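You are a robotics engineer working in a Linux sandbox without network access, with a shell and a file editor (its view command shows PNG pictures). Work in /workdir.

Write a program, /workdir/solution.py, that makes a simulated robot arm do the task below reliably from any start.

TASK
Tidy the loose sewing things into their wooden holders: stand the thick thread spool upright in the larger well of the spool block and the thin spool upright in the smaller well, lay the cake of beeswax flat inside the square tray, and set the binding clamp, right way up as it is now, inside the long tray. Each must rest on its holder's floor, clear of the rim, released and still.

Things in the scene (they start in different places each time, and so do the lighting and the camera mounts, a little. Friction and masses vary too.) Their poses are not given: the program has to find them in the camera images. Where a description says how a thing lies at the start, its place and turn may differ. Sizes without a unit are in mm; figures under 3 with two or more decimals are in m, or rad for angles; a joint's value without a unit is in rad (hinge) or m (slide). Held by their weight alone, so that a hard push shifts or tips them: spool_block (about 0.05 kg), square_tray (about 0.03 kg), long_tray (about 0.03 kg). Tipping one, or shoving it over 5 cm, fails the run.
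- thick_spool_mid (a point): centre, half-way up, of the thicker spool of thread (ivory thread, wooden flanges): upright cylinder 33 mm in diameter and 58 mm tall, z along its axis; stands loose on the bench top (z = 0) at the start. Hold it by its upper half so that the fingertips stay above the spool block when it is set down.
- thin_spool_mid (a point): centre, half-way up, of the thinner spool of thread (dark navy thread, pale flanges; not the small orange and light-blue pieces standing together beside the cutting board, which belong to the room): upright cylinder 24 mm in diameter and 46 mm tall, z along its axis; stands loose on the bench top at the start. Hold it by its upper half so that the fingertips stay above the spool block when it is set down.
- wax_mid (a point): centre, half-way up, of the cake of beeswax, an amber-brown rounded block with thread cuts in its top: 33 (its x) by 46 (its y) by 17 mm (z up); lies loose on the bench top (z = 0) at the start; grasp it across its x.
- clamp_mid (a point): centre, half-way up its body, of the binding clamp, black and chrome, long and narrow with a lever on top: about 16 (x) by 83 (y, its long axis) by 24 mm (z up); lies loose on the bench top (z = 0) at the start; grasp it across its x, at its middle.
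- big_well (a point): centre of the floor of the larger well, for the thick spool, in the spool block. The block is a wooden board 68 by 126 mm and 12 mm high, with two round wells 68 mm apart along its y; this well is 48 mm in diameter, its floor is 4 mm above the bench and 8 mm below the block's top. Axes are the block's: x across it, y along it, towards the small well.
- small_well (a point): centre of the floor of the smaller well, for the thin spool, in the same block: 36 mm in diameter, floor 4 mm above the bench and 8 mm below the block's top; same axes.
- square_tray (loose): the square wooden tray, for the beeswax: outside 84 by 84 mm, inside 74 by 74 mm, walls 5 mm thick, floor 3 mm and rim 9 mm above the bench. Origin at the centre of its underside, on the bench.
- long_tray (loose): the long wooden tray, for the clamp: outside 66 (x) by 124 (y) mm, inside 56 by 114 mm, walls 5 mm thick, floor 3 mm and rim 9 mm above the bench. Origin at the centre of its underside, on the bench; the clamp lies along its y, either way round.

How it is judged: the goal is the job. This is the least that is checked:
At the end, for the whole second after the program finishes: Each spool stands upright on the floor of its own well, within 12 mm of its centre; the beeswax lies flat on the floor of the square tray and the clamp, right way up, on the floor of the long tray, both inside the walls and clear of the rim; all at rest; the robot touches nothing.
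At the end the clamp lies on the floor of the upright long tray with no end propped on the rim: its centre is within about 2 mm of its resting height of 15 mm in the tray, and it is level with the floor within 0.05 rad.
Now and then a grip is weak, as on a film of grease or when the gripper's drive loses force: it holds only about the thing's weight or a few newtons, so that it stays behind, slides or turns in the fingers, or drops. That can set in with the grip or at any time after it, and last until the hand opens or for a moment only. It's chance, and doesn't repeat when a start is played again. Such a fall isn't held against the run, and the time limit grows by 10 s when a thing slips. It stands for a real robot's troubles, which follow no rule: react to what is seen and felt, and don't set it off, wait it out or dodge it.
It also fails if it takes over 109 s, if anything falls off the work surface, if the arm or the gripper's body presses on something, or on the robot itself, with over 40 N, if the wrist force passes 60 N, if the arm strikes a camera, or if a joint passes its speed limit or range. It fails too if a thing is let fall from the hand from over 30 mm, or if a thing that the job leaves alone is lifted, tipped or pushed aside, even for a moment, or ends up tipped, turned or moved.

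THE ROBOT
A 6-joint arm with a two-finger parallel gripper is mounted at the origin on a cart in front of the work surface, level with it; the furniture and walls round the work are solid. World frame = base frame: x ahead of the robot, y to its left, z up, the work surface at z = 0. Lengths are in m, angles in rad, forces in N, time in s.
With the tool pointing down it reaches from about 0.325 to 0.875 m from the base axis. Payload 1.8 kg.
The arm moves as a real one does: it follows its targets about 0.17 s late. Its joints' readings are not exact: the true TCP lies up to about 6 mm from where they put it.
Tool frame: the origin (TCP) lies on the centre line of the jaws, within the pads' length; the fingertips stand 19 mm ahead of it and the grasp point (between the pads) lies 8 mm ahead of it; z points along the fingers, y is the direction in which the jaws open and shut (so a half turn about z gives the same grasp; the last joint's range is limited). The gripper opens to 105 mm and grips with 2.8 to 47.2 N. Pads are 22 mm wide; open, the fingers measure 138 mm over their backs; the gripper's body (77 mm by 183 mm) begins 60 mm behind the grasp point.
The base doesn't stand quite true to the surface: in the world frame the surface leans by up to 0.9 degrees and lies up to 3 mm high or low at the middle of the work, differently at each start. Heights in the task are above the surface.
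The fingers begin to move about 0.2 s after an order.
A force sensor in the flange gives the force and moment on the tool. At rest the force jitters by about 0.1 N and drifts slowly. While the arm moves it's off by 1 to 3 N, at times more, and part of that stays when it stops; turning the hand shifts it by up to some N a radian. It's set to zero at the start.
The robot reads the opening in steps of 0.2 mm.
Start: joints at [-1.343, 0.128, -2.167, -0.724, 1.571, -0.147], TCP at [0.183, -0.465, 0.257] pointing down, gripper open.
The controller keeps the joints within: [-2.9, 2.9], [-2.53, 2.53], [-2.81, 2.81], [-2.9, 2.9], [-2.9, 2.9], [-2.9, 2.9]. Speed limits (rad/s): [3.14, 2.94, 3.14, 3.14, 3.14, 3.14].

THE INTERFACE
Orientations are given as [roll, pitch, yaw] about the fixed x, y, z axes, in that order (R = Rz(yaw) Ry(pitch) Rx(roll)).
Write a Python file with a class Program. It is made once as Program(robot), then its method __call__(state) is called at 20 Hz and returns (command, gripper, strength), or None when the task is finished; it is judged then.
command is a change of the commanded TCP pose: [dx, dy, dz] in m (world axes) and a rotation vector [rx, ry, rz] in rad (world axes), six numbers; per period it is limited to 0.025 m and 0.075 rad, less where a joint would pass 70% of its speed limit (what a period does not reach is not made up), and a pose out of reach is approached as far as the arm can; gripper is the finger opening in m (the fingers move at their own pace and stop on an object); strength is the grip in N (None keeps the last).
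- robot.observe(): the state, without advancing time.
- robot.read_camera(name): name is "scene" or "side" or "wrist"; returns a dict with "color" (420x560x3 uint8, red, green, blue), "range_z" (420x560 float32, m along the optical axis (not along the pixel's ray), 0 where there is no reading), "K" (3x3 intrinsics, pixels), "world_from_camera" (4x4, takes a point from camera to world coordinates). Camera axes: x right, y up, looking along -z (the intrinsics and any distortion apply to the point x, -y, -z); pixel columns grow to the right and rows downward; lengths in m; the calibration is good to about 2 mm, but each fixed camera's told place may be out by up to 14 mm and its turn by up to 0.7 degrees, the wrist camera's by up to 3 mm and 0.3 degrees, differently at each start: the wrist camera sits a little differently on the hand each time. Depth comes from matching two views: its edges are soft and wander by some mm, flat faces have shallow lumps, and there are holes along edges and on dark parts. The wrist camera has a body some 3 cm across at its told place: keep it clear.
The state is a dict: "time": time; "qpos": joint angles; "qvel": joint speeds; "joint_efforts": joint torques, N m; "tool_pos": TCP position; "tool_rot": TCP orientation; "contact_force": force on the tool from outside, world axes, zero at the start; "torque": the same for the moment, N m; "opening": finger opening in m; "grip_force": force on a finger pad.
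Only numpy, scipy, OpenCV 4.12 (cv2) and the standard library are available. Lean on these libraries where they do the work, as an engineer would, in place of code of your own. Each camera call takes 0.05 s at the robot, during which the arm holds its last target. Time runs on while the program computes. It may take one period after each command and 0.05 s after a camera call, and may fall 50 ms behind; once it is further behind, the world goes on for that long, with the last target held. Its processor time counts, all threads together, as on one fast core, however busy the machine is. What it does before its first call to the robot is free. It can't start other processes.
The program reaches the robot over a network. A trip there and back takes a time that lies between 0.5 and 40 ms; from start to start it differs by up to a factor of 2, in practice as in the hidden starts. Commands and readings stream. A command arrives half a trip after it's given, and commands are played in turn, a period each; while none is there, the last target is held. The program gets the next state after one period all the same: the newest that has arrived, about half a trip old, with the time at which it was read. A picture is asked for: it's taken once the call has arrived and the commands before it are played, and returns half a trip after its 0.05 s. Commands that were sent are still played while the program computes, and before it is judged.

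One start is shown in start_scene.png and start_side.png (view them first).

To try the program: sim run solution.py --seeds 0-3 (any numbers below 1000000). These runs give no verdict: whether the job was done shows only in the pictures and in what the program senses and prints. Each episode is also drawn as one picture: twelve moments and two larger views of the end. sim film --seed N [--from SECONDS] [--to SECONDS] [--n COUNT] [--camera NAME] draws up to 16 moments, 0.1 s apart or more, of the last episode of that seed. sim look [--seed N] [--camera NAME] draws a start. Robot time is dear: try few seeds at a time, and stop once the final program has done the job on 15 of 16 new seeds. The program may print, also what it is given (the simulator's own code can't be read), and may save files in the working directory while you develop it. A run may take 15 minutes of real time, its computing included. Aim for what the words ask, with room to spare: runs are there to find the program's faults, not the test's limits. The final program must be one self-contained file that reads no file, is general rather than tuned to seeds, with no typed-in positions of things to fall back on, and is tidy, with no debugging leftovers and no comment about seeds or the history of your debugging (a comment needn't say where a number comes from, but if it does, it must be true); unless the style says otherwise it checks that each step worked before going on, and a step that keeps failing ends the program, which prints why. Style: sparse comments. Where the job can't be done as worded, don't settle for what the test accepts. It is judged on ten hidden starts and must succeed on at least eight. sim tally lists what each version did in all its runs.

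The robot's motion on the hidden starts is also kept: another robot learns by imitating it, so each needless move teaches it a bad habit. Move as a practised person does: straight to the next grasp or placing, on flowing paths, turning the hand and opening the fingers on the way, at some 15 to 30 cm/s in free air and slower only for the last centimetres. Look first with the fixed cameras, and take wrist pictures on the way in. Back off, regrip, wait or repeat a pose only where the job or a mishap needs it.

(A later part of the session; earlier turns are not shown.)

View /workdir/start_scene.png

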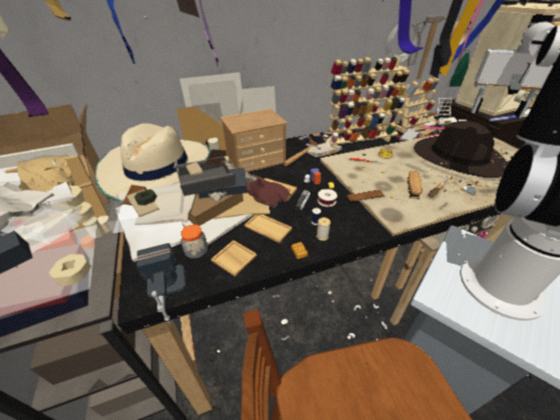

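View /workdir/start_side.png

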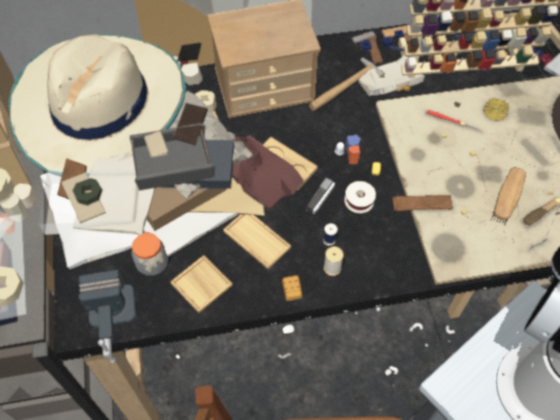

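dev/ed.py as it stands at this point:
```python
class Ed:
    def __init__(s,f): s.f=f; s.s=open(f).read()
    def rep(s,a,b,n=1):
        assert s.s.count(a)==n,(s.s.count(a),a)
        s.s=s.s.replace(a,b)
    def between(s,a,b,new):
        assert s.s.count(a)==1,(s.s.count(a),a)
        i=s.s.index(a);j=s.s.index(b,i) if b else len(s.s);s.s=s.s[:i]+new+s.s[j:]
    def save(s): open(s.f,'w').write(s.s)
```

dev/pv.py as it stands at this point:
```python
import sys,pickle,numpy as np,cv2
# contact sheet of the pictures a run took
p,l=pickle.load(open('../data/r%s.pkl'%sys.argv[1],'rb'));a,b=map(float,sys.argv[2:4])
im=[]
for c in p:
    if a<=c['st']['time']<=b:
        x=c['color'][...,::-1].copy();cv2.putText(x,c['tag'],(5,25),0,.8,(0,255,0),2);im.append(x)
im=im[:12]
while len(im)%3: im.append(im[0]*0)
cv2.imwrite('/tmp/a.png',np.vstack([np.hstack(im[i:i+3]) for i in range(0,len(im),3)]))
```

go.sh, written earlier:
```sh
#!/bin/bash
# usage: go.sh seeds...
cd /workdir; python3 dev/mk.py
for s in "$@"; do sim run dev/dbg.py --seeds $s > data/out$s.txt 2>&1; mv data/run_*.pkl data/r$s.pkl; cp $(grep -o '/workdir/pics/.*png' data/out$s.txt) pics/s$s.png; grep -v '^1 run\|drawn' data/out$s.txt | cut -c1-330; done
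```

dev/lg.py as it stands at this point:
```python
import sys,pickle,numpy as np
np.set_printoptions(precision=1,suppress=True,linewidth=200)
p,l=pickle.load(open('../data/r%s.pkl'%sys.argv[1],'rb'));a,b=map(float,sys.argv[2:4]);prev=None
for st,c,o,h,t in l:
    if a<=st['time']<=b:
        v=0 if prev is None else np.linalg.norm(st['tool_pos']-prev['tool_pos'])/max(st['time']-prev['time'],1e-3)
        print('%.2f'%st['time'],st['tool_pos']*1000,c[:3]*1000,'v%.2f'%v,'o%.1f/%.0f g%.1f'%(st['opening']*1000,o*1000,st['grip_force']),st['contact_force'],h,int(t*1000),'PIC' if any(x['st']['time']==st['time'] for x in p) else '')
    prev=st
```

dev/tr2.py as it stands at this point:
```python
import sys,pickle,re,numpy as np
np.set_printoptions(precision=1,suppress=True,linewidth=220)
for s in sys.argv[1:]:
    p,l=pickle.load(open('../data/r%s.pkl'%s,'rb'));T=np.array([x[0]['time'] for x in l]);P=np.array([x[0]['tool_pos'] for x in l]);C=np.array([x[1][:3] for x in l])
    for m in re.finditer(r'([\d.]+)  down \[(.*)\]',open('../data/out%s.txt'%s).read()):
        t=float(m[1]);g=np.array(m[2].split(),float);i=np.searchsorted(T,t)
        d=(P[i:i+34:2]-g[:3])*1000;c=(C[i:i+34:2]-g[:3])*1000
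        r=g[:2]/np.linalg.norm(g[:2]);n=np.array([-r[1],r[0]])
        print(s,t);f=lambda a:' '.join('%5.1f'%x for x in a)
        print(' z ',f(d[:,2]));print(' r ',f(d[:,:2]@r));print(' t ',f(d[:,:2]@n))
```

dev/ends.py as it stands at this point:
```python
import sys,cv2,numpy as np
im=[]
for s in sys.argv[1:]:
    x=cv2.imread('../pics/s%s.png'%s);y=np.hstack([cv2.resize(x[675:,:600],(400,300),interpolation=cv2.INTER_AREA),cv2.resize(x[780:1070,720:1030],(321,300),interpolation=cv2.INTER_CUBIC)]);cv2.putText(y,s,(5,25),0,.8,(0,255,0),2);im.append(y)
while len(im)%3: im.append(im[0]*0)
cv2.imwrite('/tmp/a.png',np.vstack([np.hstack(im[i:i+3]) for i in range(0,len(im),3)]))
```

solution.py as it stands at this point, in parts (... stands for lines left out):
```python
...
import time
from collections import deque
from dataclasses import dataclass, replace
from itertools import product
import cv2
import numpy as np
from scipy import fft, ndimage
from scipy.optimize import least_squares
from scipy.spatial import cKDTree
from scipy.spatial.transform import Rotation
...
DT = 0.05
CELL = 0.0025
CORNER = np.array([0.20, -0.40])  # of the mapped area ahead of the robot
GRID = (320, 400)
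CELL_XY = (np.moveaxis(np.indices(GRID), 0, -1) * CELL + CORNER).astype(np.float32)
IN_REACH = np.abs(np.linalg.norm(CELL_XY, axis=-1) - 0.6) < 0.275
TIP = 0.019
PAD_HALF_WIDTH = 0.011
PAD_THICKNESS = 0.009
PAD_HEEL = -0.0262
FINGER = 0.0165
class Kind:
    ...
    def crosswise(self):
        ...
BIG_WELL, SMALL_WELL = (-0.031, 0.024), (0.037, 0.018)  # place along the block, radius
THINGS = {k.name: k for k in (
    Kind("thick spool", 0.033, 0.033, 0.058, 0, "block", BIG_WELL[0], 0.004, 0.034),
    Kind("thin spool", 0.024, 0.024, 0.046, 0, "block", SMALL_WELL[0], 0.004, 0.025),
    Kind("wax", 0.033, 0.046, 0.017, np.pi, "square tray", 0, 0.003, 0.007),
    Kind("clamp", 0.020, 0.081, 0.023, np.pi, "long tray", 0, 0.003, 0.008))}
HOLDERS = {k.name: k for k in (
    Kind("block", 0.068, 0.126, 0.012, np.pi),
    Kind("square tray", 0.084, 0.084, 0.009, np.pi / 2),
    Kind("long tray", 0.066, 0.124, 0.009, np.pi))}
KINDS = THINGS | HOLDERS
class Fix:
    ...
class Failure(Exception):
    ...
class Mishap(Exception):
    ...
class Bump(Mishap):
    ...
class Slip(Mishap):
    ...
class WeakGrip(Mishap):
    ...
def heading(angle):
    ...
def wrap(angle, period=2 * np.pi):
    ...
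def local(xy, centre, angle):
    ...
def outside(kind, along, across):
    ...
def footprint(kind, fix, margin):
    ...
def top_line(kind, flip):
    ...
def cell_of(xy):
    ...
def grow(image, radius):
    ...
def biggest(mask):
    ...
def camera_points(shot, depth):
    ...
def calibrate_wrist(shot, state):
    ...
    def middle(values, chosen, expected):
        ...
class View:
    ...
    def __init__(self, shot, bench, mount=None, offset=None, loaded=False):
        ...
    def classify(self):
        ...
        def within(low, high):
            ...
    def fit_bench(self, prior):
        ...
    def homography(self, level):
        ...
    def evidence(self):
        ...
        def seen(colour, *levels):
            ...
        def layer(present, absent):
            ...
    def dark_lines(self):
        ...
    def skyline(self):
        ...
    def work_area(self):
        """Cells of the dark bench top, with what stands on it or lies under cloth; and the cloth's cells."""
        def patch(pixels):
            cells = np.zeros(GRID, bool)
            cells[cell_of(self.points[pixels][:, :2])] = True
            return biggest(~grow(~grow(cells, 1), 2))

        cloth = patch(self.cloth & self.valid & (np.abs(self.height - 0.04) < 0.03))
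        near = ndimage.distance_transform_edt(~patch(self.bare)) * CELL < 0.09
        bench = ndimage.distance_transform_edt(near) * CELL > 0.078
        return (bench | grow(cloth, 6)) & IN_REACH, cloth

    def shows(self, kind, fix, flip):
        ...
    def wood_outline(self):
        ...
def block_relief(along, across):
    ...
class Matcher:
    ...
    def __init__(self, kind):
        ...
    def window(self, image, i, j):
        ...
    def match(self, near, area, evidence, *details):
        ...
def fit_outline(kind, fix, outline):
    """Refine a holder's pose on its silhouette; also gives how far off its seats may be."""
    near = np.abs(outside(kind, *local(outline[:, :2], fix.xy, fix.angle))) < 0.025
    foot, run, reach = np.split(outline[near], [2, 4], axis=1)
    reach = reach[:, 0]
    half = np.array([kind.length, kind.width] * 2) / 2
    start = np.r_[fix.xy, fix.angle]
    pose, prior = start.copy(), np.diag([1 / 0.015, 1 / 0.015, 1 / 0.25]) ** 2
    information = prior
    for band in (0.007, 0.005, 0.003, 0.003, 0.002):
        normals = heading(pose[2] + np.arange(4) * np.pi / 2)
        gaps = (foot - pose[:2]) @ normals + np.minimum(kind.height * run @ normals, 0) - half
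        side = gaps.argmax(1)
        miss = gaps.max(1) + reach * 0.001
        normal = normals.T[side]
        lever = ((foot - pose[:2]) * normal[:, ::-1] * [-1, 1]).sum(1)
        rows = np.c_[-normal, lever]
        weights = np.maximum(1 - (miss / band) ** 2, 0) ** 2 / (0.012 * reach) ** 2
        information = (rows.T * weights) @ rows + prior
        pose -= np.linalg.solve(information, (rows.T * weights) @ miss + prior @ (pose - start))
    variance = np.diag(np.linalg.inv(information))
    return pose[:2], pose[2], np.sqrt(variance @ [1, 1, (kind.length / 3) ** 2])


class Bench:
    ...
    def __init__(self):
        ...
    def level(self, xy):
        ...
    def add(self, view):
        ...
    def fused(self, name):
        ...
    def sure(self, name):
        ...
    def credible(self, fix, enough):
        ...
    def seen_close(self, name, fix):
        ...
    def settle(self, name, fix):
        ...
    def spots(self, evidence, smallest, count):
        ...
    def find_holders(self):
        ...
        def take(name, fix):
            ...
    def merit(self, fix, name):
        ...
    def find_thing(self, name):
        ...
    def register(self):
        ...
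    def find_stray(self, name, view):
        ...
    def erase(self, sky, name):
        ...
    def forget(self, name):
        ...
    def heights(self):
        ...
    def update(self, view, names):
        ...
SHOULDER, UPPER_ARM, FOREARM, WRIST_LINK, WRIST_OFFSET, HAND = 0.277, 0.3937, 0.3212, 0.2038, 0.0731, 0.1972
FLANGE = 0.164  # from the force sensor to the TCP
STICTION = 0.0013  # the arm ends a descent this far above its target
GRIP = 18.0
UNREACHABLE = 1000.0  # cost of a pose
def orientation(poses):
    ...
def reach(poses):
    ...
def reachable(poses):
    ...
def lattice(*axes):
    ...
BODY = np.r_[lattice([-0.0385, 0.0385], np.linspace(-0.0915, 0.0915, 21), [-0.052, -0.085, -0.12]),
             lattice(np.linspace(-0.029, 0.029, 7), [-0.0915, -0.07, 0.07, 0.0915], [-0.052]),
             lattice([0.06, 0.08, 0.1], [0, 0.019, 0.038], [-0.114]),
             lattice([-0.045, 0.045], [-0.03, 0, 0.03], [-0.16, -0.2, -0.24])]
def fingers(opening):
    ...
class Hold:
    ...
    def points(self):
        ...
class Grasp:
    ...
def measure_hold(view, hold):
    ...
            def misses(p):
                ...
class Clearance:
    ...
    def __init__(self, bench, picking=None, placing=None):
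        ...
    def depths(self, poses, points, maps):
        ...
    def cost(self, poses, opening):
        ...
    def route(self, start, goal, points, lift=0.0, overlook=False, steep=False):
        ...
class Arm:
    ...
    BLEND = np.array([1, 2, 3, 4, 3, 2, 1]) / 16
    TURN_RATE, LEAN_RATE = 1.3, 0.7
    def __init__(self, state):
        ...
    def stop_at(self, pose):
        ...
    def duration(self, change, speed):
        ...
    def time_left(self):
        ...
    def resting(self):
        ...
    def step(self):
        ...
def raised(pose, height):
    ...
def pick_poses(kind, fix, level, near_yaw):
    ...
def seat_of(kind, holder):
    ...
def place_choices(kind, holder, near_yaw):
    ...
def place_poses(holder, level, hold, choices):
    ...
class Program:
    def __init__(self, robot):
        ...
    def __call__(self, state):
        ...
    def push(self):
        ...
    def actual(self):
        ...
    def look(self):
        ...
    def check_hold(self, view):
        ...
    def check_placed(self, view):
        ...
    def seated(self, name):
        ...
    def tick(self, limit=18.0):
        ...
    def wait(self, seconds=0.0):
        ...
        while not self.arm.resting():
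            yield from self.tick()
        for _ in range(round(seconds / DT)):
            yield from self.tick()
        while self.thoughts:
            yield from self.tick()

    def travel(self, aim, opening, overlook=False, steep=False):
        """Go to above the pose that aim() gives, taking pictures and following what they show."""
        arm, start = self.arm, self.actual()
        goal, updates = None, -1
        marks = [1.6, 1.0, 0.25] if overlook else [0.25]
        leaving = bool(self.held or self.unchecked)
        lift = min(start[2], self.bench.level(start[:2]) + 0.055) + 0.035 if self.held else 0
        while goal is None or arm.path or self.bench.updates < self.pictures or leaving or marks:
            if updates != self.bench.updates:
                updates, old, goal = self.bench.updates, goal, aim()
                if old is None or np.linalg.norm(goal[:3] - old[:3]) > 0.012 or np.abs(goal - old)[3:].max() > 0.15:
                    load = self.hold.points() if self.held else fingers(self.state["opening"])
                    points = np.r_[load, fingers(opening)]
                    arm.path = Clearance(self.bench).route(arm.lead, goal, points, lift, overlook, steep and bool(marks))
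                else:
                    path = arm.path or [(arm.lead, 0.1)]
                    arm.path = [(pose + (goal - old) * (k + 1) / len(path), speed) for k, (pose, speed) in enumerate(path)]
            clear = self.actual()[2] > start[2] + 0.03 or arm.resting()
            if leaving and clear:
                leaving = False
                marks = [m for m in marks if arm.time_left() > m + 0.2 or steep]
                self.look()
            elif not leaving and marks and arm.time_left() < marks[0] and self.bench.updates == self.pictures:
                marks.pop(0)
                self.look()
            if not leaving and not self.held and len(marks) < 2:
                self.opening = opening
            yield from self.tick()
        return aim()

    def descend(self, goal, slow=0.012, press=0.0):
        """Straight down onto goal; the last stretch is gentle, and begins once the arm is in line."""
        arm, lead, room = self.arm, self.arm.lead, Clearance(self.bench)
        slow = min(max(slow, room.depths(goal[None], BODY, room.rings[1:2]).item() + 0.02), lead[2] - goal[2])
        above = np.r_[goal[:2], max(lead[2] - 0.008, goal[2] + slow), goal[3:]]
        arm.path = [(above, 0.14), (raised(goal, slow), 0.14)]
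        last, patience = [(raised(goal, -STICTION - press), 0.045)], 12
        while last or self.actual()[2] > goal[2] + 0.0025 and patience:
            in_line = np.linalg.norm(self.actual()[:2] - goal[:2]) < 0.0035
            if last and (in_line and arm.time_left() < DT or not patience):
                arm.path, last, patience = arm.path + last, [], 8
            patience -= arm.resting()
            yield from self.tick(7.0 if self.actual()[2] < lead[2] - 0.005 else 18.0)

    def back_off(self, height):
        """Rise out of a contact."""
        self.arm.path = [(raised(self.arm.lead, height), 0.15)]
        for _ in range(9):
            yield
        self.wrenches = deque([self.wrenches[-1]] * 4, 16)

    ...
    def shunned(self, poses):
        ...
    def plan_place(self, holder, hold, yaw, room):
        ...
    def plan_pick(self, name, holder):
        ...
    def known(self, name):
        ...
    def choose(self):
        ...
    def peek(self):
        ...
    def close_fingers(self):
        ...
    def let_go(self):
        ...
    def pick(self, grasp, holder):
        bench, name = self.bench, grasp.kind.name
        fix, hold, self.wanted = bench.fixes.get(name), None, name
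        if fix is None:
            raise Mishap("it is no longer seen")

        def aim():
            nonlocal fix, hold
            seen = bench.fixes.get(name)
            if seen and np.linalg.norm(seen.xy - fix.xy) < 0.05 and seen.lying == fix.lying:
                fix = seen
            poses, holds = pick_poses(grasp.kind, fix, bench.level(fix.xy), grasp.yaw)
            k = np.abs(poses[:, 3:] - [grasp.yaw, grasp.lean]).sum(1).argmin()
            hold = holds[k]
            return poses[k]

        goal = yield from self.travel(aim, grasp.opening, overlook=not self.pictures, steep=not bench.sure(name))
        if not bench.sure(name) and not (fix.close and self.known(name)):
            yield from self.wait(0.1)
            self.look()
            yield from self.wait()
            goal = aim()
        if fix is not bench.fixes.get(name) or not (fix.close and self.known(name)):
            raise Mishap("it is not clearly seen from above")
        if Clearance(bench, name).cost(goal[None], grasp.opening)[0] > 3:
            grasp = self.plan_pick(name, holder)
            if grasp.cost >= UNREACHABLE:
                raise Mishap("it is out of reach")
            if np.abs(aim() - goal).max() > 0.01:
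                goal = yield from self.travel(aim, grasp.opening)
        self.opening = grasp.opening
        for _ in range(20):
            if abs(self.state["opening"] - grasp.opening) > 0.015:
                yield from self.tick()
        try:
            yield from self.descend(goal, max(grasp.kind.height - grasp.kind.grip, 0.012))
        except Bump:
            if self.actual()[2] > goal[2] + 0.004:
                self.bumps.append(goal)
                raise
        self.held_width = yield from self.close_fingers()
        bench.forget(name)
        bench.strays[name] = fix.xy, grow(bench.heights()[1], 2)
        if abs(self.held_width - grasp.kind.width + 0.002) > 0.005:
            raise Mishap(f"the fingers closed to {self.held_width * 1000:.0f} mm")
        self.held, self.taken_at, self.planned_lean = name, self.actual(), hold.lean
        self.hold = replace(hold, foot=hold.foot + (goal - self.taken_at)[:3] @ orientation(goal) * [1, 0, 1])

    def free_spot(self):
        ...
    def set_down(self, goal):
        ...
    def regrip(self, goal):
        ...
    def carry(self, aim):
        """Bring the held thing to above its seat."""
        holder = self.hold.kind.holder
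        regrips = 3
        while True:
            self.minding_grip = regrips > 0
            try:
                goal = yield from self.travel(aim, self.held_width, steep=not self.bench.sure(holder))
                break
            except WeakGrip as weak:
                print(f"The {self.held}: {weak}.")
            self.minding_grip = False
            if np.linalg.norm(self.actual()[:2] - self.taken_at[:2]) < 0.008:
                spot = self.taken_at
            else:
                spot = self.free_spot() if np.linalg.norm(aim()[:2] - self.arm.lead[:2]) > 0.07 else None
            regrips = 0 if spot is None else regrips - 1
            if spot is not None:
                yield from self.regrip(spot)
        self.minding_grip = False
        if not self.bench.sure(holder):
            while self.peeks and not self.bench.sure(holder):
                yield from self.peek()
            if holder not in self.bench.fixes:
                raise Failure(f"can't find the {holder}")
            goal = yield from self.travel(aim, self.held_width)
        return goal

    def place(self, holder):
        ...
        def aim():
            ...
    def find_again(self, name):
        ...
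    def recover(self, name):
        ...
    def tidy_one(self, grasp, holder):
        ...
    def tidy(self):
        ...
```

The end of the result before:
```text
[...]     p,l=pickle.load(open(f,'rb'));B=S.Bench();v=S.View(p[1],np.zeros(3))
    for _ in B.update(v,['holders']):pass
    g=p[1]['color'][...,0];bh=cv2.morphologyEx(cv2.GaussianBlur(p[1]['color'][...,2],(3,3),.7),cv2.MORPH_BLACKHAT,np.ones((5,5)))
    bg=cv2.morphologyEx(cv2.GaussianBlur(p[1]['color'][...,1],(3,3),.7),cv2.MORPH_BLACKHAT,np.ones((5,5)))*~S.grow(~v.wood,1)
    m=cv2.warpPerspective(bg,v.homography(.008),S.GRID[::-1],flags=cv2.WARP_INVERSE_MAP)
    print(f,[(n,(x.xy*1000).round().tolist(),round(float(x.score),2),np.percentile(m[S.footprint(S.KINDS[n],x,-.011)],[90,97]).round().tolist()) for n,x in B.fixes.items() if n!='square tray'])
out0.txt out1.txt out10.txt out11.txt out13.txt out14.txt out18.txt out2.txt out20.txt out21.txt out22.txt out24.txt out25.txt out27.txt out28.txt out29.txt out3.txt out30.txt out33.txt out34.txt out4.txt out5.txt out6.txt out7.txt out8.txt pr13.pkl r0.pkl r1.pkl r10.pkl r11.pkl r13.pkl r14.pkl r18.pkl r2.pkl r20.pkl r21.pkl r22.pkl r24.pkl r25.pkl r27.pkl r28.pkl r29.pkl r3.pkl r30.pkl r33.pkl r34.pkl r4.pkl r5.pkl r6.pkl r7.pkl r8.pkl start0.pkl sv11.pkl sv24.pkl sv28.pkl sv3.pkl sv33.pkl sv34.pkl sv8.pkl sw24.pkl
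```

```bash
cd /workdir/dev && python3 - <<'E'
from ed import Ed
e=Ed('../solution.py')
e.between('''    def descend(self, goal, slow=0.012, press=0.0):''','''    def back_off(''','''    def descend(self, goal, slow=0.014, press=0.0):
        """Straight down onto goal, gently for the last stretch, the more so while the arm lags sideways."""
        arm, lead, room = self.arm, self.arm.lead, Clearance(self.bench)
        slow = min(max(slow, room.depths(goal[None], BODY, room.rings[1:2]).item() + 0.02), lead[2] - goal[2])
        above, end = np.r_[goal[:2], max(lead[2] - 0.008, goal[2] + slow), goal[3:]], raised(goal, -STICTION - press)
        arm.path = [(above, 0.13), (raised(goal, slow), 0.12), (end, 0.02)]
        patience, aside = 8, 0.0
        while self.actual()[2] > goal[2] + 0.0025 and patience:
            before, aside = aside, np.linalg.norm(self.actual()[:2] - goal[:2])
            if arm.path:
                arm.path[-1] = end, np.interp(aside + 2 * (aside - before), [0.0025, 0.0045], [0.045, 0.014])
            patience -= arm.resting()
            yield from self.tick(7.0 if self.actual()[2] < lead[2] - 0.005 else 18.0)

''')
e.rep('max(grasp.kind.height - grasp.kind.grip, 0.012))','grasp.kind.height - grasp.kind.grip + 0.002)')
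e.save()
E
cat > area.py <<'E'
import sys,pickle,numpy as np,cv2,glob,re
sys.path.insert(0,'..');import solution as S
ims=[]
for s in sys.argv[1:]:
    p,l=pickle.load(open('../data/r%s.pkl'%s,'rb'));B=S.Bench();v=S.View(p[1],np.zeros(3))
    for _ in B.update(v,[*S.THINGS,'holders']):pass
    im=np.zeros((*S.GRID,3),'u1');m=v.valid;im[S.cell_of(v.points[m][:,:2])]=p[1]['color'][m][:,::-1]
    im=cv2.dilate(im,np.ones((2,2)))
    c,_=cv2.findContours(B.area.view('u1'),cv2.RETR_LIST,1);cv2.drawContours(im,c,-1,(0,255,0))
    end=open('../data/out%s.txt'%s).read().split('end ')[-1]
    for x,y in re.findall(r'(?:block|long |squar) (\d+),(-?\d+)',end):
        i,j=S.cell_of(np.array([int(x),int(y)])/1000);cv2.circle(im,(int(j),int(i)),3,(0,0,255),-1)
    im=im[::-1,::-1][40:290,40:340].copy();cv2.putText(im,s,(5,20),0,.7,(0,255,255),2);ims.append(im)
cv2.imwrite('/tmp/a.png',np.vstack([np.hstack(ims[i:i+4]) for i in range(0,len(ims),4)]))
E
python3 area.py 29 10 11 21 0 1 2 4 5 6 7 14
```

View /tmp/a.png

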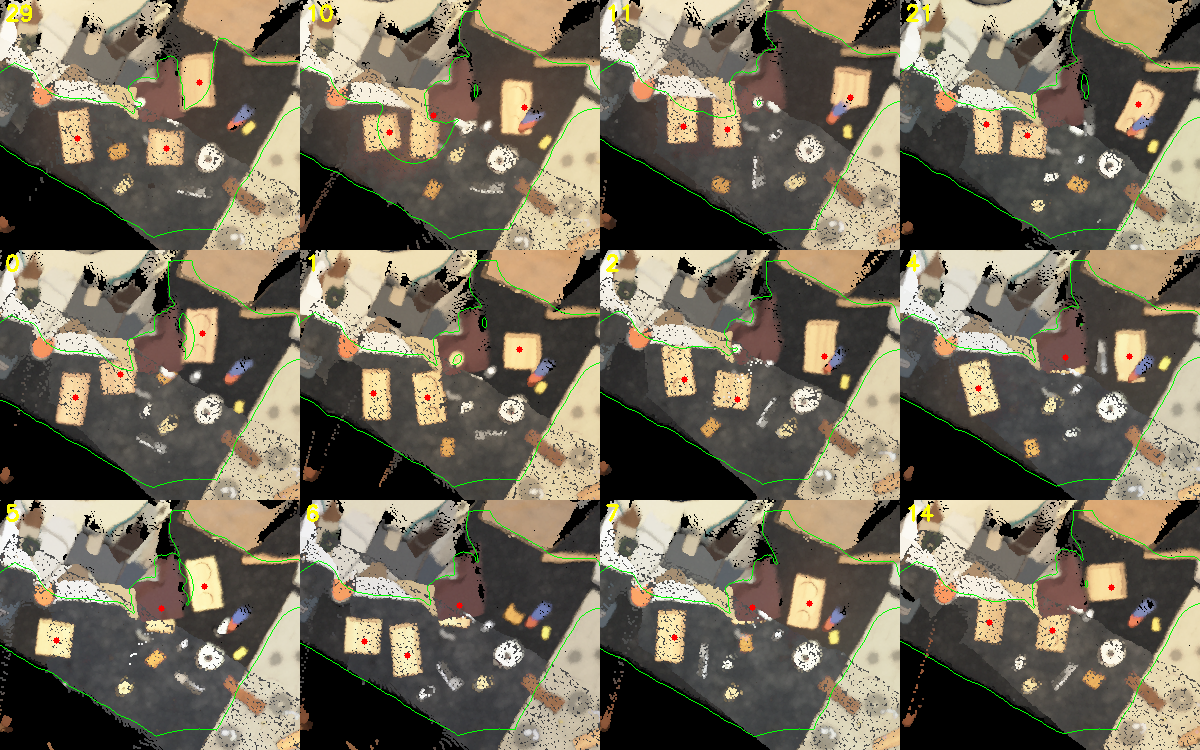

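```bash
cd /workdir/dev && python3 - <<'E'
from ed import Ed
e=Ed('../solution.py')
e.rep('''        near = ndimage.distance_transform_edt(~patch(self.bare)) * CELL < 0.09
''','''        bare = patch(self.bare | self.cloth & self.valid & (np.abs(self.height) < self.slack))
        near = ndimage.distance_transform_edt(~(bare | cloth)) * CELL < 0.09
''')
e.rep('''    pose, prior = start.copy(), np.diag([1 / 0.015, 1 / 0.015, 1 / 0.25]) ** 2
''','''    pose, prior = start.copy(), np.diag([1, 1, kind.length / 3]) ** 2 / np.clip(fix.doubt, 0.0025, 0.015) ** 2 * 2
''')
e.save()
E
python3 area.py 29 10 11 21 0 1 2 4 5 6 7 14
cat > t4.py <<'E'
import sys,pickle,importlib,numpy as np
sys.path.insert(0,'..')
for s in sys.argv[2:]:
  for mod in ('v_before_trim','solution')[int(sys.argv[1]):]:
    S=importlib.import_module(mod)
    p,l=pickle.load(open('../data/r%s.pkl'%s,'rb'));B=S.Bench();mount,off=S.calibrate_wrist(p[0],p[0]['st']);H={n:[] for n in S.HOLDERS}
    for c in p[1:11]:
        v=S.View(c,B.plane,*((mount,off,bool(c['held'])) if c['name']=='wrist' else ()))
        for _ in B.update(v,[*S.THINGS,'holders']):pass
        for n in H:
            f=B.fixes.get(n);H[n].append(f and (f.xy.copy(),f.angle,f.doubt,B.sure(n),f.score))
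    for n,h in H.items():
        z=h[-1]
        print(s,mod[:3],n[:5],' '.join('   -    ' if not x or not z else '%4.1f/%-4.1f%s'%(np.linalg.norm(x[0]-z[0])*1000,x[2]*1000,'*' if x[3] else ' ') for x in h[1:]),z and (z[0]*1000).round(1))
E
python3 t4.py 0 29 10 11 21 4 5 7
```

View /tmp/a.png

```text
29 v_b block  5.4/2.0    3.1/1.7    2.1/0.9 *  1.1/0.6 *  1.1/0.6 *  0.3/0.5 *  0.4/0.3 *  0.7/0.3 *  0.0/0.3 * [553.8 304.9]
29 v_b squar  2.3/2.0    4.1/0.8 *  4.0/0.4 *  0.4/0.3 *  0.1/0.2 *  0.4/0.2 *  0.4/0.2 *  0.4/0.2 *  0.0/0.2 * [527.   83.1]
29 v_b long   3.8/2.9    1.7/1.9 *  1.7/1.9 *  1.7/1.9 *  0.0/1.4 *  0.0/1.4 *  0.0/1.4 *  0.0/1.4 *  0.0/1.4 * [662.1  30.7]
29 sol block  5.5/2.0    3.1/1.7    2.1/0.9 *  0.9/0.6 *  1.1/0.6 *  0.3/0.5 *  0.3/0.3 *  0.7/0.3 *  0.0/0.3 * [553.8 304.9]
29 sol squar  2.3/2.0    4.1/0.8 *  4.0/0.4 *  0.4/0.3 *  0.1/0.2 *  0.4/0.2 *  0.4/0.2 *  0.4/0.2 *  0.0/0.2 * [527.   83.1]
29 sol long   9.3/2.0    3.4/1.1    3.1/0.8    3.1/0.8    3.0/0.8    3.0/0.8    3.0/0.8    3.0/0.8    0.0/0.6 * [6.917e+02 5.000e-01]
10 v_b block 27.6/2.4    2.0/1.5 *  1.4/1.3 *  0.6/1.3 *  0.3/0.4 *  0.3/0.3 *  0.0/0.3 *  0.0/0.3 *  0.0/0.3 * [629.8 -63.4]
10 v_b squar 27.3/1.2    9.1/0.7    4.9/1.2    6.1/2.5    6.1/2.5    4.9/1.2    4.9/1.4    4.9/1.2    0.0/0.3 * [568.6 275.1]
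10 v_b long  390.2/3.3   11.9/1.9      -     412.4/3.9   412.4/3.9      -        -        -      0.0/3.4 * [615.4 160.8]
10 sol block 27.6/2.4    2.5/1.3 *  2.5/1.3    1.3/1.1 *  0.3/0.4 *  0.3/0.3 *  0.0/0.3 *  0.0/0.3 *  0.0/0.3 * [629.8 -63.4]
10 sol squar 24.7/1.9    8.1/1.5    0.7/1.1    0.7/1.0    0.7/1.0    0.7/1.0    0.7/1.1    0.1/1.3    0.0/0.3 * [568.5 275.1]
10 sol long  73.5/23.9   4.2/12.2   0.4/0.7 *  0.2/0.6 *  0.2/0.5 *  0.2/0.5 *  0.2/0.5 *  0.1/0.3 *  0.0/0.2 * [567.1 167.1]
11 v_b block 16.9/1.9   16.9/1.9    0.8/2.0    0.8/2.0    2.0/15.0   1.6/0.9 *  1.0/0.7 *  0.9/0.7 *  0.0/0.5 * [583.2 290.4]
11 v_b squar 17.0/1.4   17.0/1.4    0.5/1.8    0.5/1.8    0.5/1.8    1.1/1.3    0.0/1.3    0.0/1.3    0.0/1.3   [ 661.9 -130.1]
11 v_b long  15.0/1.3   15.0/1.3    2.7/15.0   1.4/1.1 *  2.0/0.6 *  1.2/0.6 *  0.6/0.5 *  0.8/0.4 *  0.0/0.3 * [573.8 180.9]
11 sol block 16.9/1.9   16.9/1.9    0.8/2.0    0.8/2.0    2.0/1.9 *  1.5/0.9 *  1.0/0.7 *  0.9/0.7 *  0.0/0.5 * [583.2 290.4]
11 sol squar 17.0/1.4   17.0/1.4    0.5/1.8    0.5/1.8    0.5/1.8    1.3/1.8    1.0/1.9    0.0/1.3    0.0/1.3   [ 661.9 -130.1]
11 sol long  15.0/1.3   15.0/1.3    2.6/2.0 *  1.2/1.0 *  2.0/0.6 *  1.2/0.6 *  0.5/0.5 *  0.8/0.4 *  0.0/0.3 * [573.8 180.9]
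21 v_b block 14.2/1.7    2.0/1.3 *  0.4/0.5 *  0.1/0.3 *  0.1/0.3 *  0.1/0.3 *  0.0/0.3 *  0.0/0.3 *  0.0/0.3 * [636.6 -97.7]
21 v_b squar 14.7/1.5   14.7/1.5    5.5/0.9 *  5.5/0.9 *  0.4/0.4 *  0.5/0.4 *  2.3/0.4 *  0.2/0.3 *  0.0/0.2 * [560.  177.4]
21 v_b long  16.8/2.1   16.8/2.1    2.7/2.1    2.7/2.1    1.5/15.0   0.2/0.8 *  0.5/0.6 *  0.3/0.5 *  0.0/0.4 * [588. 282.]
21 sol block 14.2/1.7    6.0/2.0 *  1.4/0.6 *  0.1/0.3 *  0.1/0.3 *  0.1/0.3 *  0.0/0.3 *  0.0/0.3 *  0.0/0.3 * [636.6 -97.7]
21 sol squar 14.7/1.5   14.7/1.5    5.2/0.9 *  5.5/0.8 *  0.5/0.4 *  0.5/0.4 *  2.1/0.4 *  0.3/0.3 *  0.0/0.2 * [560.  177.4]
21 sol long  16.8/2.1   16.8/2.1    2.7/2.1    2.7/2.1    1.5/1.8 *  0.4/0.8 *  0.4/0.6 *  0.3/0.5 *  0.0/0.4 * [588. 282.]
4 v_b block  3.5/1.0    3.5/1.0    0.4/1.3    1.8/1.4    0.4/0.5 *  0.2/0.3 *  0.2/0.3 *  0.1/0.2 *  0.0/0.2 * [552.5 303.4]
4 v_b squar  4.5/2.7    4.5/2.7    3.5/1.2 *  0.7/1.0 *  0.7/1.0 *  0.7/1.0 *  0.0/0.6 *  0.0/0.6 *  0.0/0.6 * [631.6  83.8]
4 v_b long   2.0/1.7    0.3/2.1    0.0/0.6    0.3/1.6    0.3/1.6    0.3/1.6    0.0/0.6    0.0/0.6    0.0/0.6   [632.5 -74.9]
4 sol block  3.5/1.0    3.5/1.0    0.4/1.3    1.8/1.4    0.4/0.5 *  0.2/0.3 *  0.2/0.3 *  0.1/0.2 *  0.0/0.2 * [552.5 303.4]
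4 sol squar  4.6/2.7    4.6/2.7    3.0/1.1 *  0.9/0.9 *  0.9/0.9 *  0.9/0.9 *  0.0/0.6 *  0.0/0.6 *  0.0/0.6 * [631.6  83.9]
4 sol long   2.0/1.7    0.3/2.1    0.0/0.6    0.3/1.6    0.3/1.6    0.3/1.6    0.0/0.6    0.0/0.6    0.0/0.6   [632.5 -74.9]
5 v_b block  4.7/1.2    2.6/1.0    1.5/0.6 *  1.6/0.4 *  0.0/0.3 *  0.0/0.3 *  0.0/0.3 *  0.0/0.3 *  0.0/0.3 * [682.5 -12.3]
5 v_b squar  3.4/2.0    3.4/2.0    3.4/2.0    2.3/2.0    2.3/2.0    2.5/2.0    2.5/2.0    0.6/0.5 *  0.0/0.3 * [546.7 358.2]
5 v_b long     -      2.9/3.1    1.4/1.7    0.3/2.0 *  0.9/1.3 *  0.4/0.5 *  0.0/0.3 *  0.0/0.3 *  0.0/0.3 * [626.4  93.4]
5 sol block  4.7/1.2    2.6/1.0    1.4/0.6 *  1.6/0.4 *  0.1/0.3 *  0.0/0.2 *  0.0/0.2 *  0.0/0.2 *  0.0/0.2 * [682.5 -12.3]
5 sol squar  3.4/2.0    3.4/2.0    3.4/2.0    2.3/2.0    2.3/2.0    2.4/2.0    2.4/2.0    0.6/0.5 *  0.0/0.3 * [546.7 358.2]
5 sol long     -      2.9/3.1    1.4/1.7    0.3/1.5 *  0.7/1.2 *  0.4/0.5 *  0.0/0.3 *  0.0/0.3 *  0.0/0.3 * [626.4  93.4]
7 v_b block  9.2/2.5    5.8/0.9    5.2/1.2    5.2/1.2    0.3/0.5 *  0.3/0.3 *  0.2/0.3 *  0.2/0.3 *  0.0/0.2 * [639.3 -25.9]
7 v_b squar 12.2/2.7    6.0/2.7    1.0/1.2 *  1.0/1.2 *  1.0/1.2 *  1.0/1.2 *  0.7/1.2 *  0.2/0.6 *  0.0/0.6 * [631.3 119. ]
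7 v_b long   8.8/1.3    3.9/1.3    1.7/15.0   1.5/15.0   1.5/15.0   1.5/15.0   1.5/15.0   0.0/2.2 *  0.0/2.2 * [551.2 313.8]
7 sol block  9.3/2.5    5.8/0.9    5.2/1.2    5.2/1.2    0.2/0.5 *  0.3/0.3 *  0.2/0.3 *  0.2/0.3 *  0.0/0.2 * [639.3 -25.9]
7 sol squar 12.1/2.7    5.9/2.7    1.1/1.1 *  1.1/1.1 *  1.1/1.1 *  1.1/1.1 *  0.9/1.0 *  0.3/0.6 *  0.0/0.5 * [631.3 119.1]
7 sol long   8.5/1.3    3.0/1.3    1.0/2.0 *  0.8/1.9 *  0.8/1.9 *  0.8/1.9 *  0.8/1.9 *  0.2/1.6 *  0.0/1.6 * [552.1 313.8]
```

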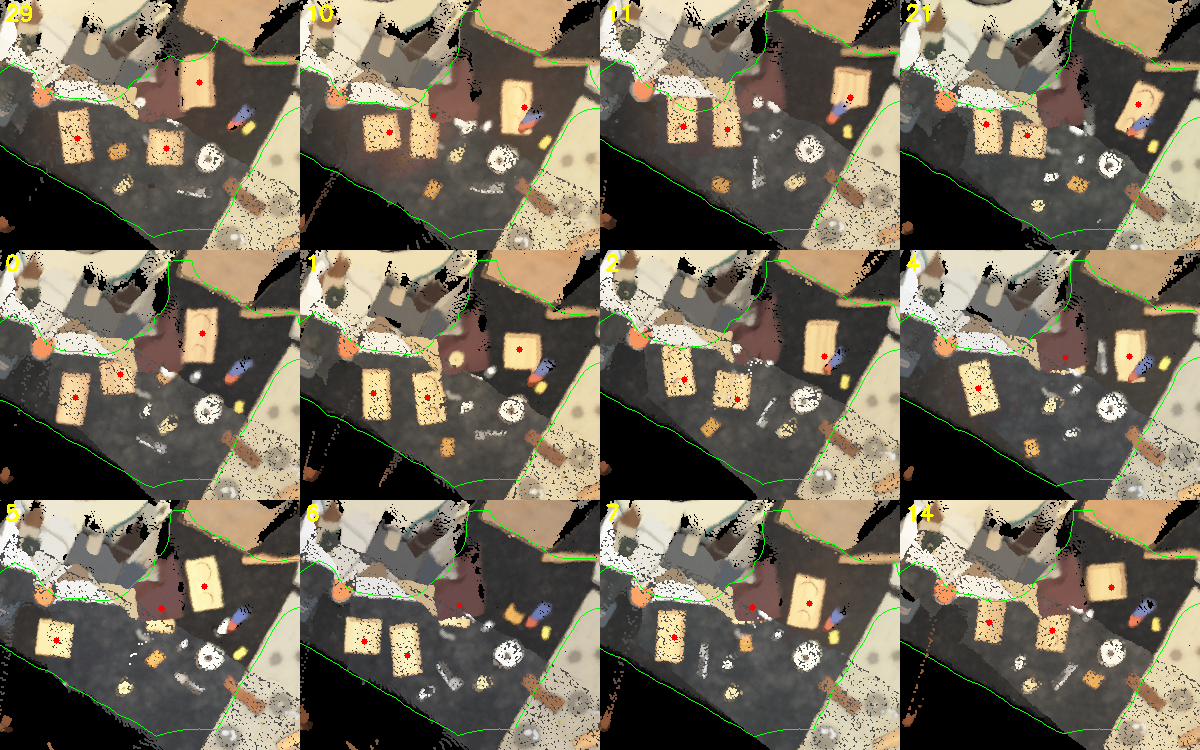

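```bash
cd /workdir/dev && python3 - <<'E'
from ed import Ed
e=Ed('../solution.py')
e.rep('''        marks = [1.6, 1.0, 0.25] if overlook else [0.25]
''','''        marks = [1.6, 1.0, 0.25] if overlook else [0.8, 0.25] if steep else [0.25]
''')
e.rep('''                marks = [m for m in marks if arm.time_left() > m + 0.2 or steep]
''','''                marks = [m for m in marks if arm.time_left() > m + 0.2 or steep and m == marks[-1]]
''')
e.rep('''            if not leaving and not self.held and len(marks) < 2:''','''            if not leaving and not self.held and len(marks) < 2 + (not overlook):''')
e.rep('''        if not self.bench.sure(holder):
            while self.peeks''','''        if not self.bench.sure(holder):
            yield from self.stop_and_look()
            while self.peeks''')
e.rep('''    def travel(self, aim''','''    def stop_and_look(self):
        yield from self.wait(0.1)
        self.look()
        yield from self.wait()

    def travel(self, aim''')
s=e.s if hasattr(e,'s') else None
e.save()
import re
t=open('../solution.py').read()
t,n=re.subn(r'( {12,})yield from self\.wait\(0\.1\)\n +self\.look\(\)\n +yield from self\.wait\(\)\n',r'\1yield from self.stop_and_look()\n',t);print(n)
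open('../solution.py','w').write(t)
E
FAULTS="{'thick spool':('drop',.06),'wax':('drop',.05)}" ./go.sh 25 | grep -v ' hold \|shows True\|released'; python3 tr2.py 25 | head -24
```

View /workdir/pics/s25.png

```text
4
seed 25: ran (36.03 s, 0.07 s of it while the program computed)
  peaks (forces smoothed over 0.04 s; joint_speed as a share of its limit): {'wrist_N': 6.06, 'joint_speed': 0.46}
  printed:
    0.2 pick clamp  [ 3.462 -1.694  0.     0.038] block 610,-95,170 s0.59 d1.6 | clamp 487,286,83 s0.77 d1.9 | long  548,184,6 s0.89 d2.1 | thin  504,67,0 s0.85 d1.5 | wax 420,120,48 s0.93 d1.0
    4.0  down [ 0.49    0.2798  0.024  -1.7703  0.    ]
    5.4  held 0.015879 17.9
    7.3  down [0.5502 0.1742 0.0272 0.1326 0.    ]
    8.4 pick thick spool  [0.544 0.133 0.    0.051] 
        sits [2.7 1.4] base 1.9 False
    9.4  down [0.4274 0.0409 0.0517 0.1326 0.    ]
    11.1  held 0.031959 18.0
    The thick spool: the grip has gone weak.
    11.2  down [0.4262 0.0404 0.0511 0.1326 0.    ]
    11.5  down [0.4262 0.0404 0.0511 0.1326 0.    ]
    12.8  FAULT drop [ 0.4834 -0.0007  0.1091]
    The thick spool: the grip has gone weak.
    The thick spool: it slipped from the fingers.
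    14.8 pick thick spool  [ 4.291 -0.66  -0.785  0.051] block 616,-102,170 s1.16 d0.3* | long  552,175,8 s0.92 d0.2* | squar 628,79,5 s0.77 d0.3* | thick 591,-89,142 s1.00 d1.0* b16 L1 | thin  509,57,0 s0.58 d1.2* | wax 425,110,46 s0.66 d0.7*
    16.0  down [ 0.5999 -0.0961  0.039  -0.669  -0.7854]
    The thick spool: the fingers closed to 0 mm.
    20.4 pick thick spool  [ 3.664 -0.688 -0.785  0.044] block 616,-103,170 s1.16 d0.2* | long  552,175,8 s0.92 d0.2* | squar 628,79,5 s0.77 d0.3* | thick 591,-90,141 s1.00 d1.0* b15 L1 | thin  509,57,0 s0.58 d1.2* | wax 425,110,46 s0.66 d0.7*
    21.6  down [ 0.6016 -0.0974  0.0388 -0.6535 -0.7854]
    The thick spool: the fingers closed to 0 mm.
    25.9 pick thick spool  [ 4.169 -0.653 -0.785  0.051] block 616,-103,170 s1.16 d0.2* | long  552,175,8 s0.92 d0.2* | squar 628,79,5 s0.77 d0.2* | thick 591,-89,143 s1.00 d1.0* b15 L1 | thin  509,57,0 s0.60 d1.2* | wax 425,110,46 s0.66 d0.8*
    27.1  down [ 0.6006 -0.0969  0.0387 -0.6488 -0.7854]
    The thick spool: the fingers closed to 0 mm.
    31.5 pick thick spool  [ 4.429 -0.64  -0.785  0.044] block 616,-103,170 s1.16 d0.1* | long  552,175,8 s0.92 d0.2* | squar 628,79,5 s0.77 d0.2* | thick 591,-89,143 s1.00 d1.0* b15 L1 | thin  509,57,0 s0.62 d1.3* | wax 425,110,46 s0.66 d0.9*
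    32.7  down [ 0.6012 -0.0969  0.0386 -0.6343 -0.7854]
    The thick spool: the fingers closed to 0 mm.
    Stopped: too many mishaps with the thick spool
    end 34.7 block 616,-103,170 s1.16 d0.1* | long  552,175,8 s0.92 d0.2* | squar 628,79,5 s0.77 d0.2* | thin  509,57,0 s0.63 d1.3* | wax 425,110,46 s0.67 d1.0*
25 4.0
 z   78.2  65.7  53.0  40.5  28.6  19.6  13.1   8.7   5.1   2.0   0.2  -0.1   0.0   0.0   0.0   0.0   0.0
 r   -1.6  -1.0  -0.9  -1.4  -2.5  -1.7  -1.1  -0.6  -0.2  -0.2  -0.3  -0.2   0.0   0.0   0.0   0.0   0.0
 t    1.1   1.0   1.0   1.1   1.2   1.1   1.1   1.0   0.9   0.9   0.9   0.9   0.9   0.3  -0.4  -0.6  -0.6
25 7.3
 z   48.3  49.3  49.0  42.9  33.6  21.7  12.0   6.5   3.1   0.7   0.0  -0.0  -0.3  -0.2   1.8  13.0  28.0
 r   -2.9  -0.8   0.6   0.2   0.5  -0.2  -1.0  -0.8  -0.3  -0.1   0.3   0.4   0.4   0.4   0.3  -0.4  -7.6
 t   18.2  10.6   4.4   1.0  -0.3  -0.4  -0.3  -0.4  -0.4  -0.4  -0.5  -0.5  -0.5  -0.5  -0.5  -2.6  -7.7
25 9.4
 z   40.9  44.8  46.5  46.1  40.1  31.7  25.3  21.3  18.6  15.4  10.8   5.8   1.6  -0.6  -0.9  -0.7  -0.6
 r   49.8  31.3  16.9   9.9   7.2   5.2   3.2   1.9   1.4   1.2   0.6  -0.3  -1.3  -1.7  -1.6  -1.3  -1.3
 t   40.6  23.6  10.1   2.2  -0.8  -1.4  -1.2  -0.9  -0.8  -0.8  -0.7  -0.6  -0.4  -0.3  -0.3  -0.4  -0.4
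25 11.2
 z   -0.0   0.8   1.0   1.0   1.3   1.1   0.5   0.5   0.5   0.5   2.0  11.7  25.5  46.7  52.4  58.0  66.3
 r   -0.0   0.4   0.5   0.5   0.8   1.0   0.8   1.0   1.0   1.0  -0.4  -0.2   3.9  27.3  38.0  53.0  71.9
 t    0.0  -0.1  -0.1  -0.1  -0.1  -0.2  -0.2  -0.7  -0.8  -0.8  -0.8  -1.5  -5.6 -23.6 -33.3 -46.3 -61.9
25 11.5
 z    1.0   1.3   1.1   0.5   0.5   0.5   0.5   2.0  11.7  25.5  46.7  52.4  58.0  66.3  79.7  86.4  90.6
 r    0.5   0.8   1.0   0.8   1.0   1.0   1.0  -0.4  -0.2   3.9  27.3  38.0  53.0  71.9  99.5 115.0 134.2
 t   -0.1  -0.1  -0.2  -0.2  -0.7  -0.8  -0.8  -0.8  -1.5  -5.6 -23.6 -33.3 -46.3 -61.9 -84.9 -97.5 -113.0
25 16.0
 z   52.2  48.5  43.3  36.3  30.0  26.2  24.3  22.4  19.3  15.2  11.0   7.0   3.3   0.8   0.1  -0.1  -0.2
 r   -3.5  -2.5  -2.1  -2.0  -1.7  -1.7  -1.8  -1.4  -0.0   1.0   2.0   2.8   2.3   1.1   0.8   0.7   0.5
 t   11.0   9.1   7.2   5.9   4.2   2.5   1.4   0.6  -0.1  -0.5  -0.8  -1.0  -0.9  -0.7  -0.6  -0.6  -0.6
```

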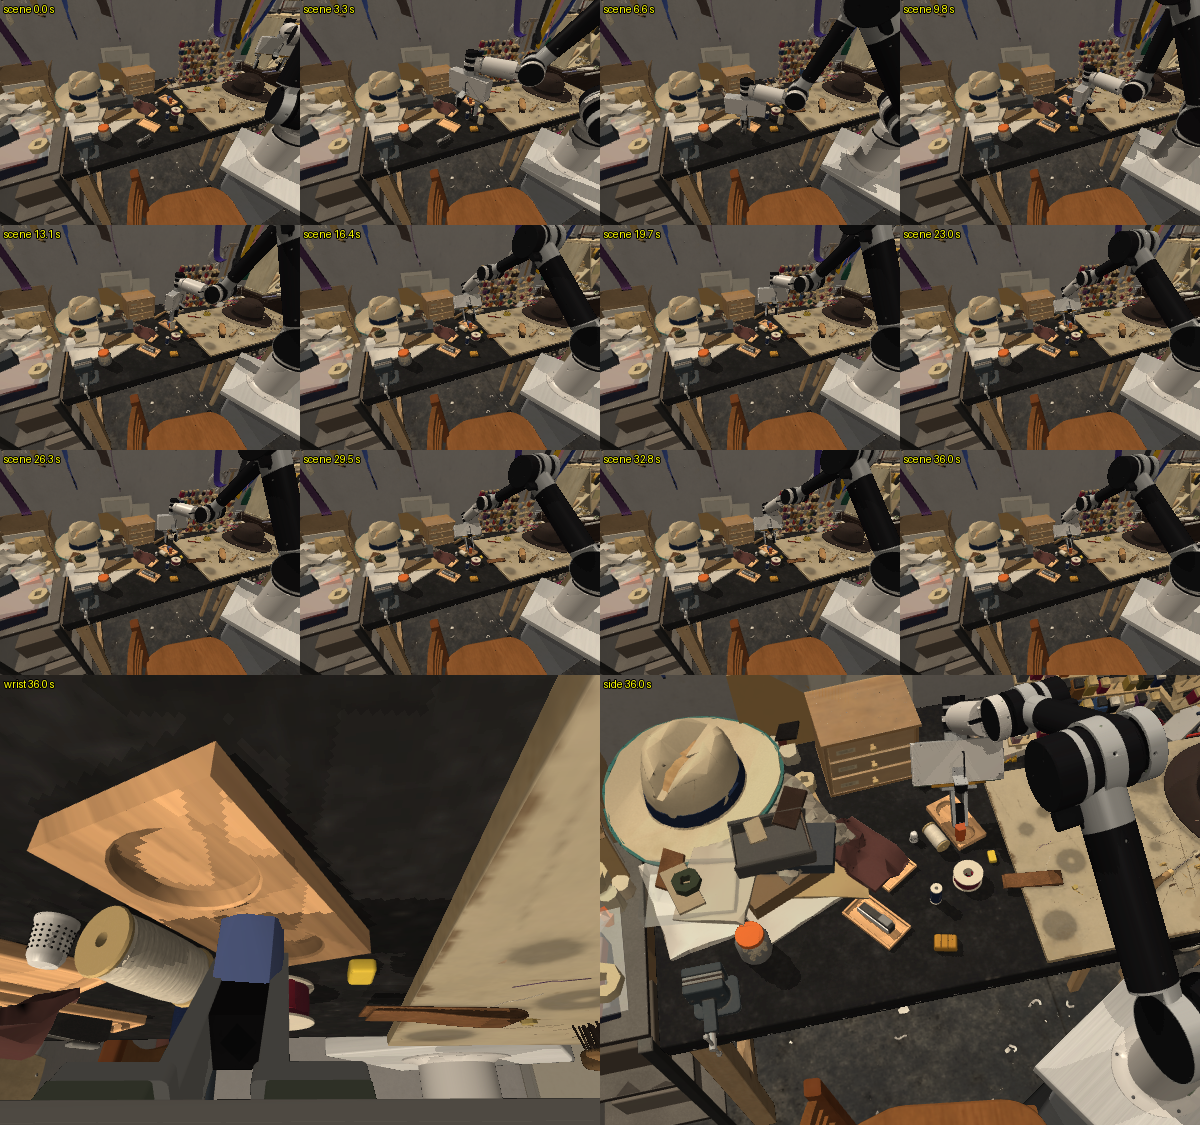

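```bash
cd /workdir/dev && cp ../data/r25.pkl ../data/drop25.pkl && python3 pv.py 25 12.5 20.5
```

View /tmp/a.png

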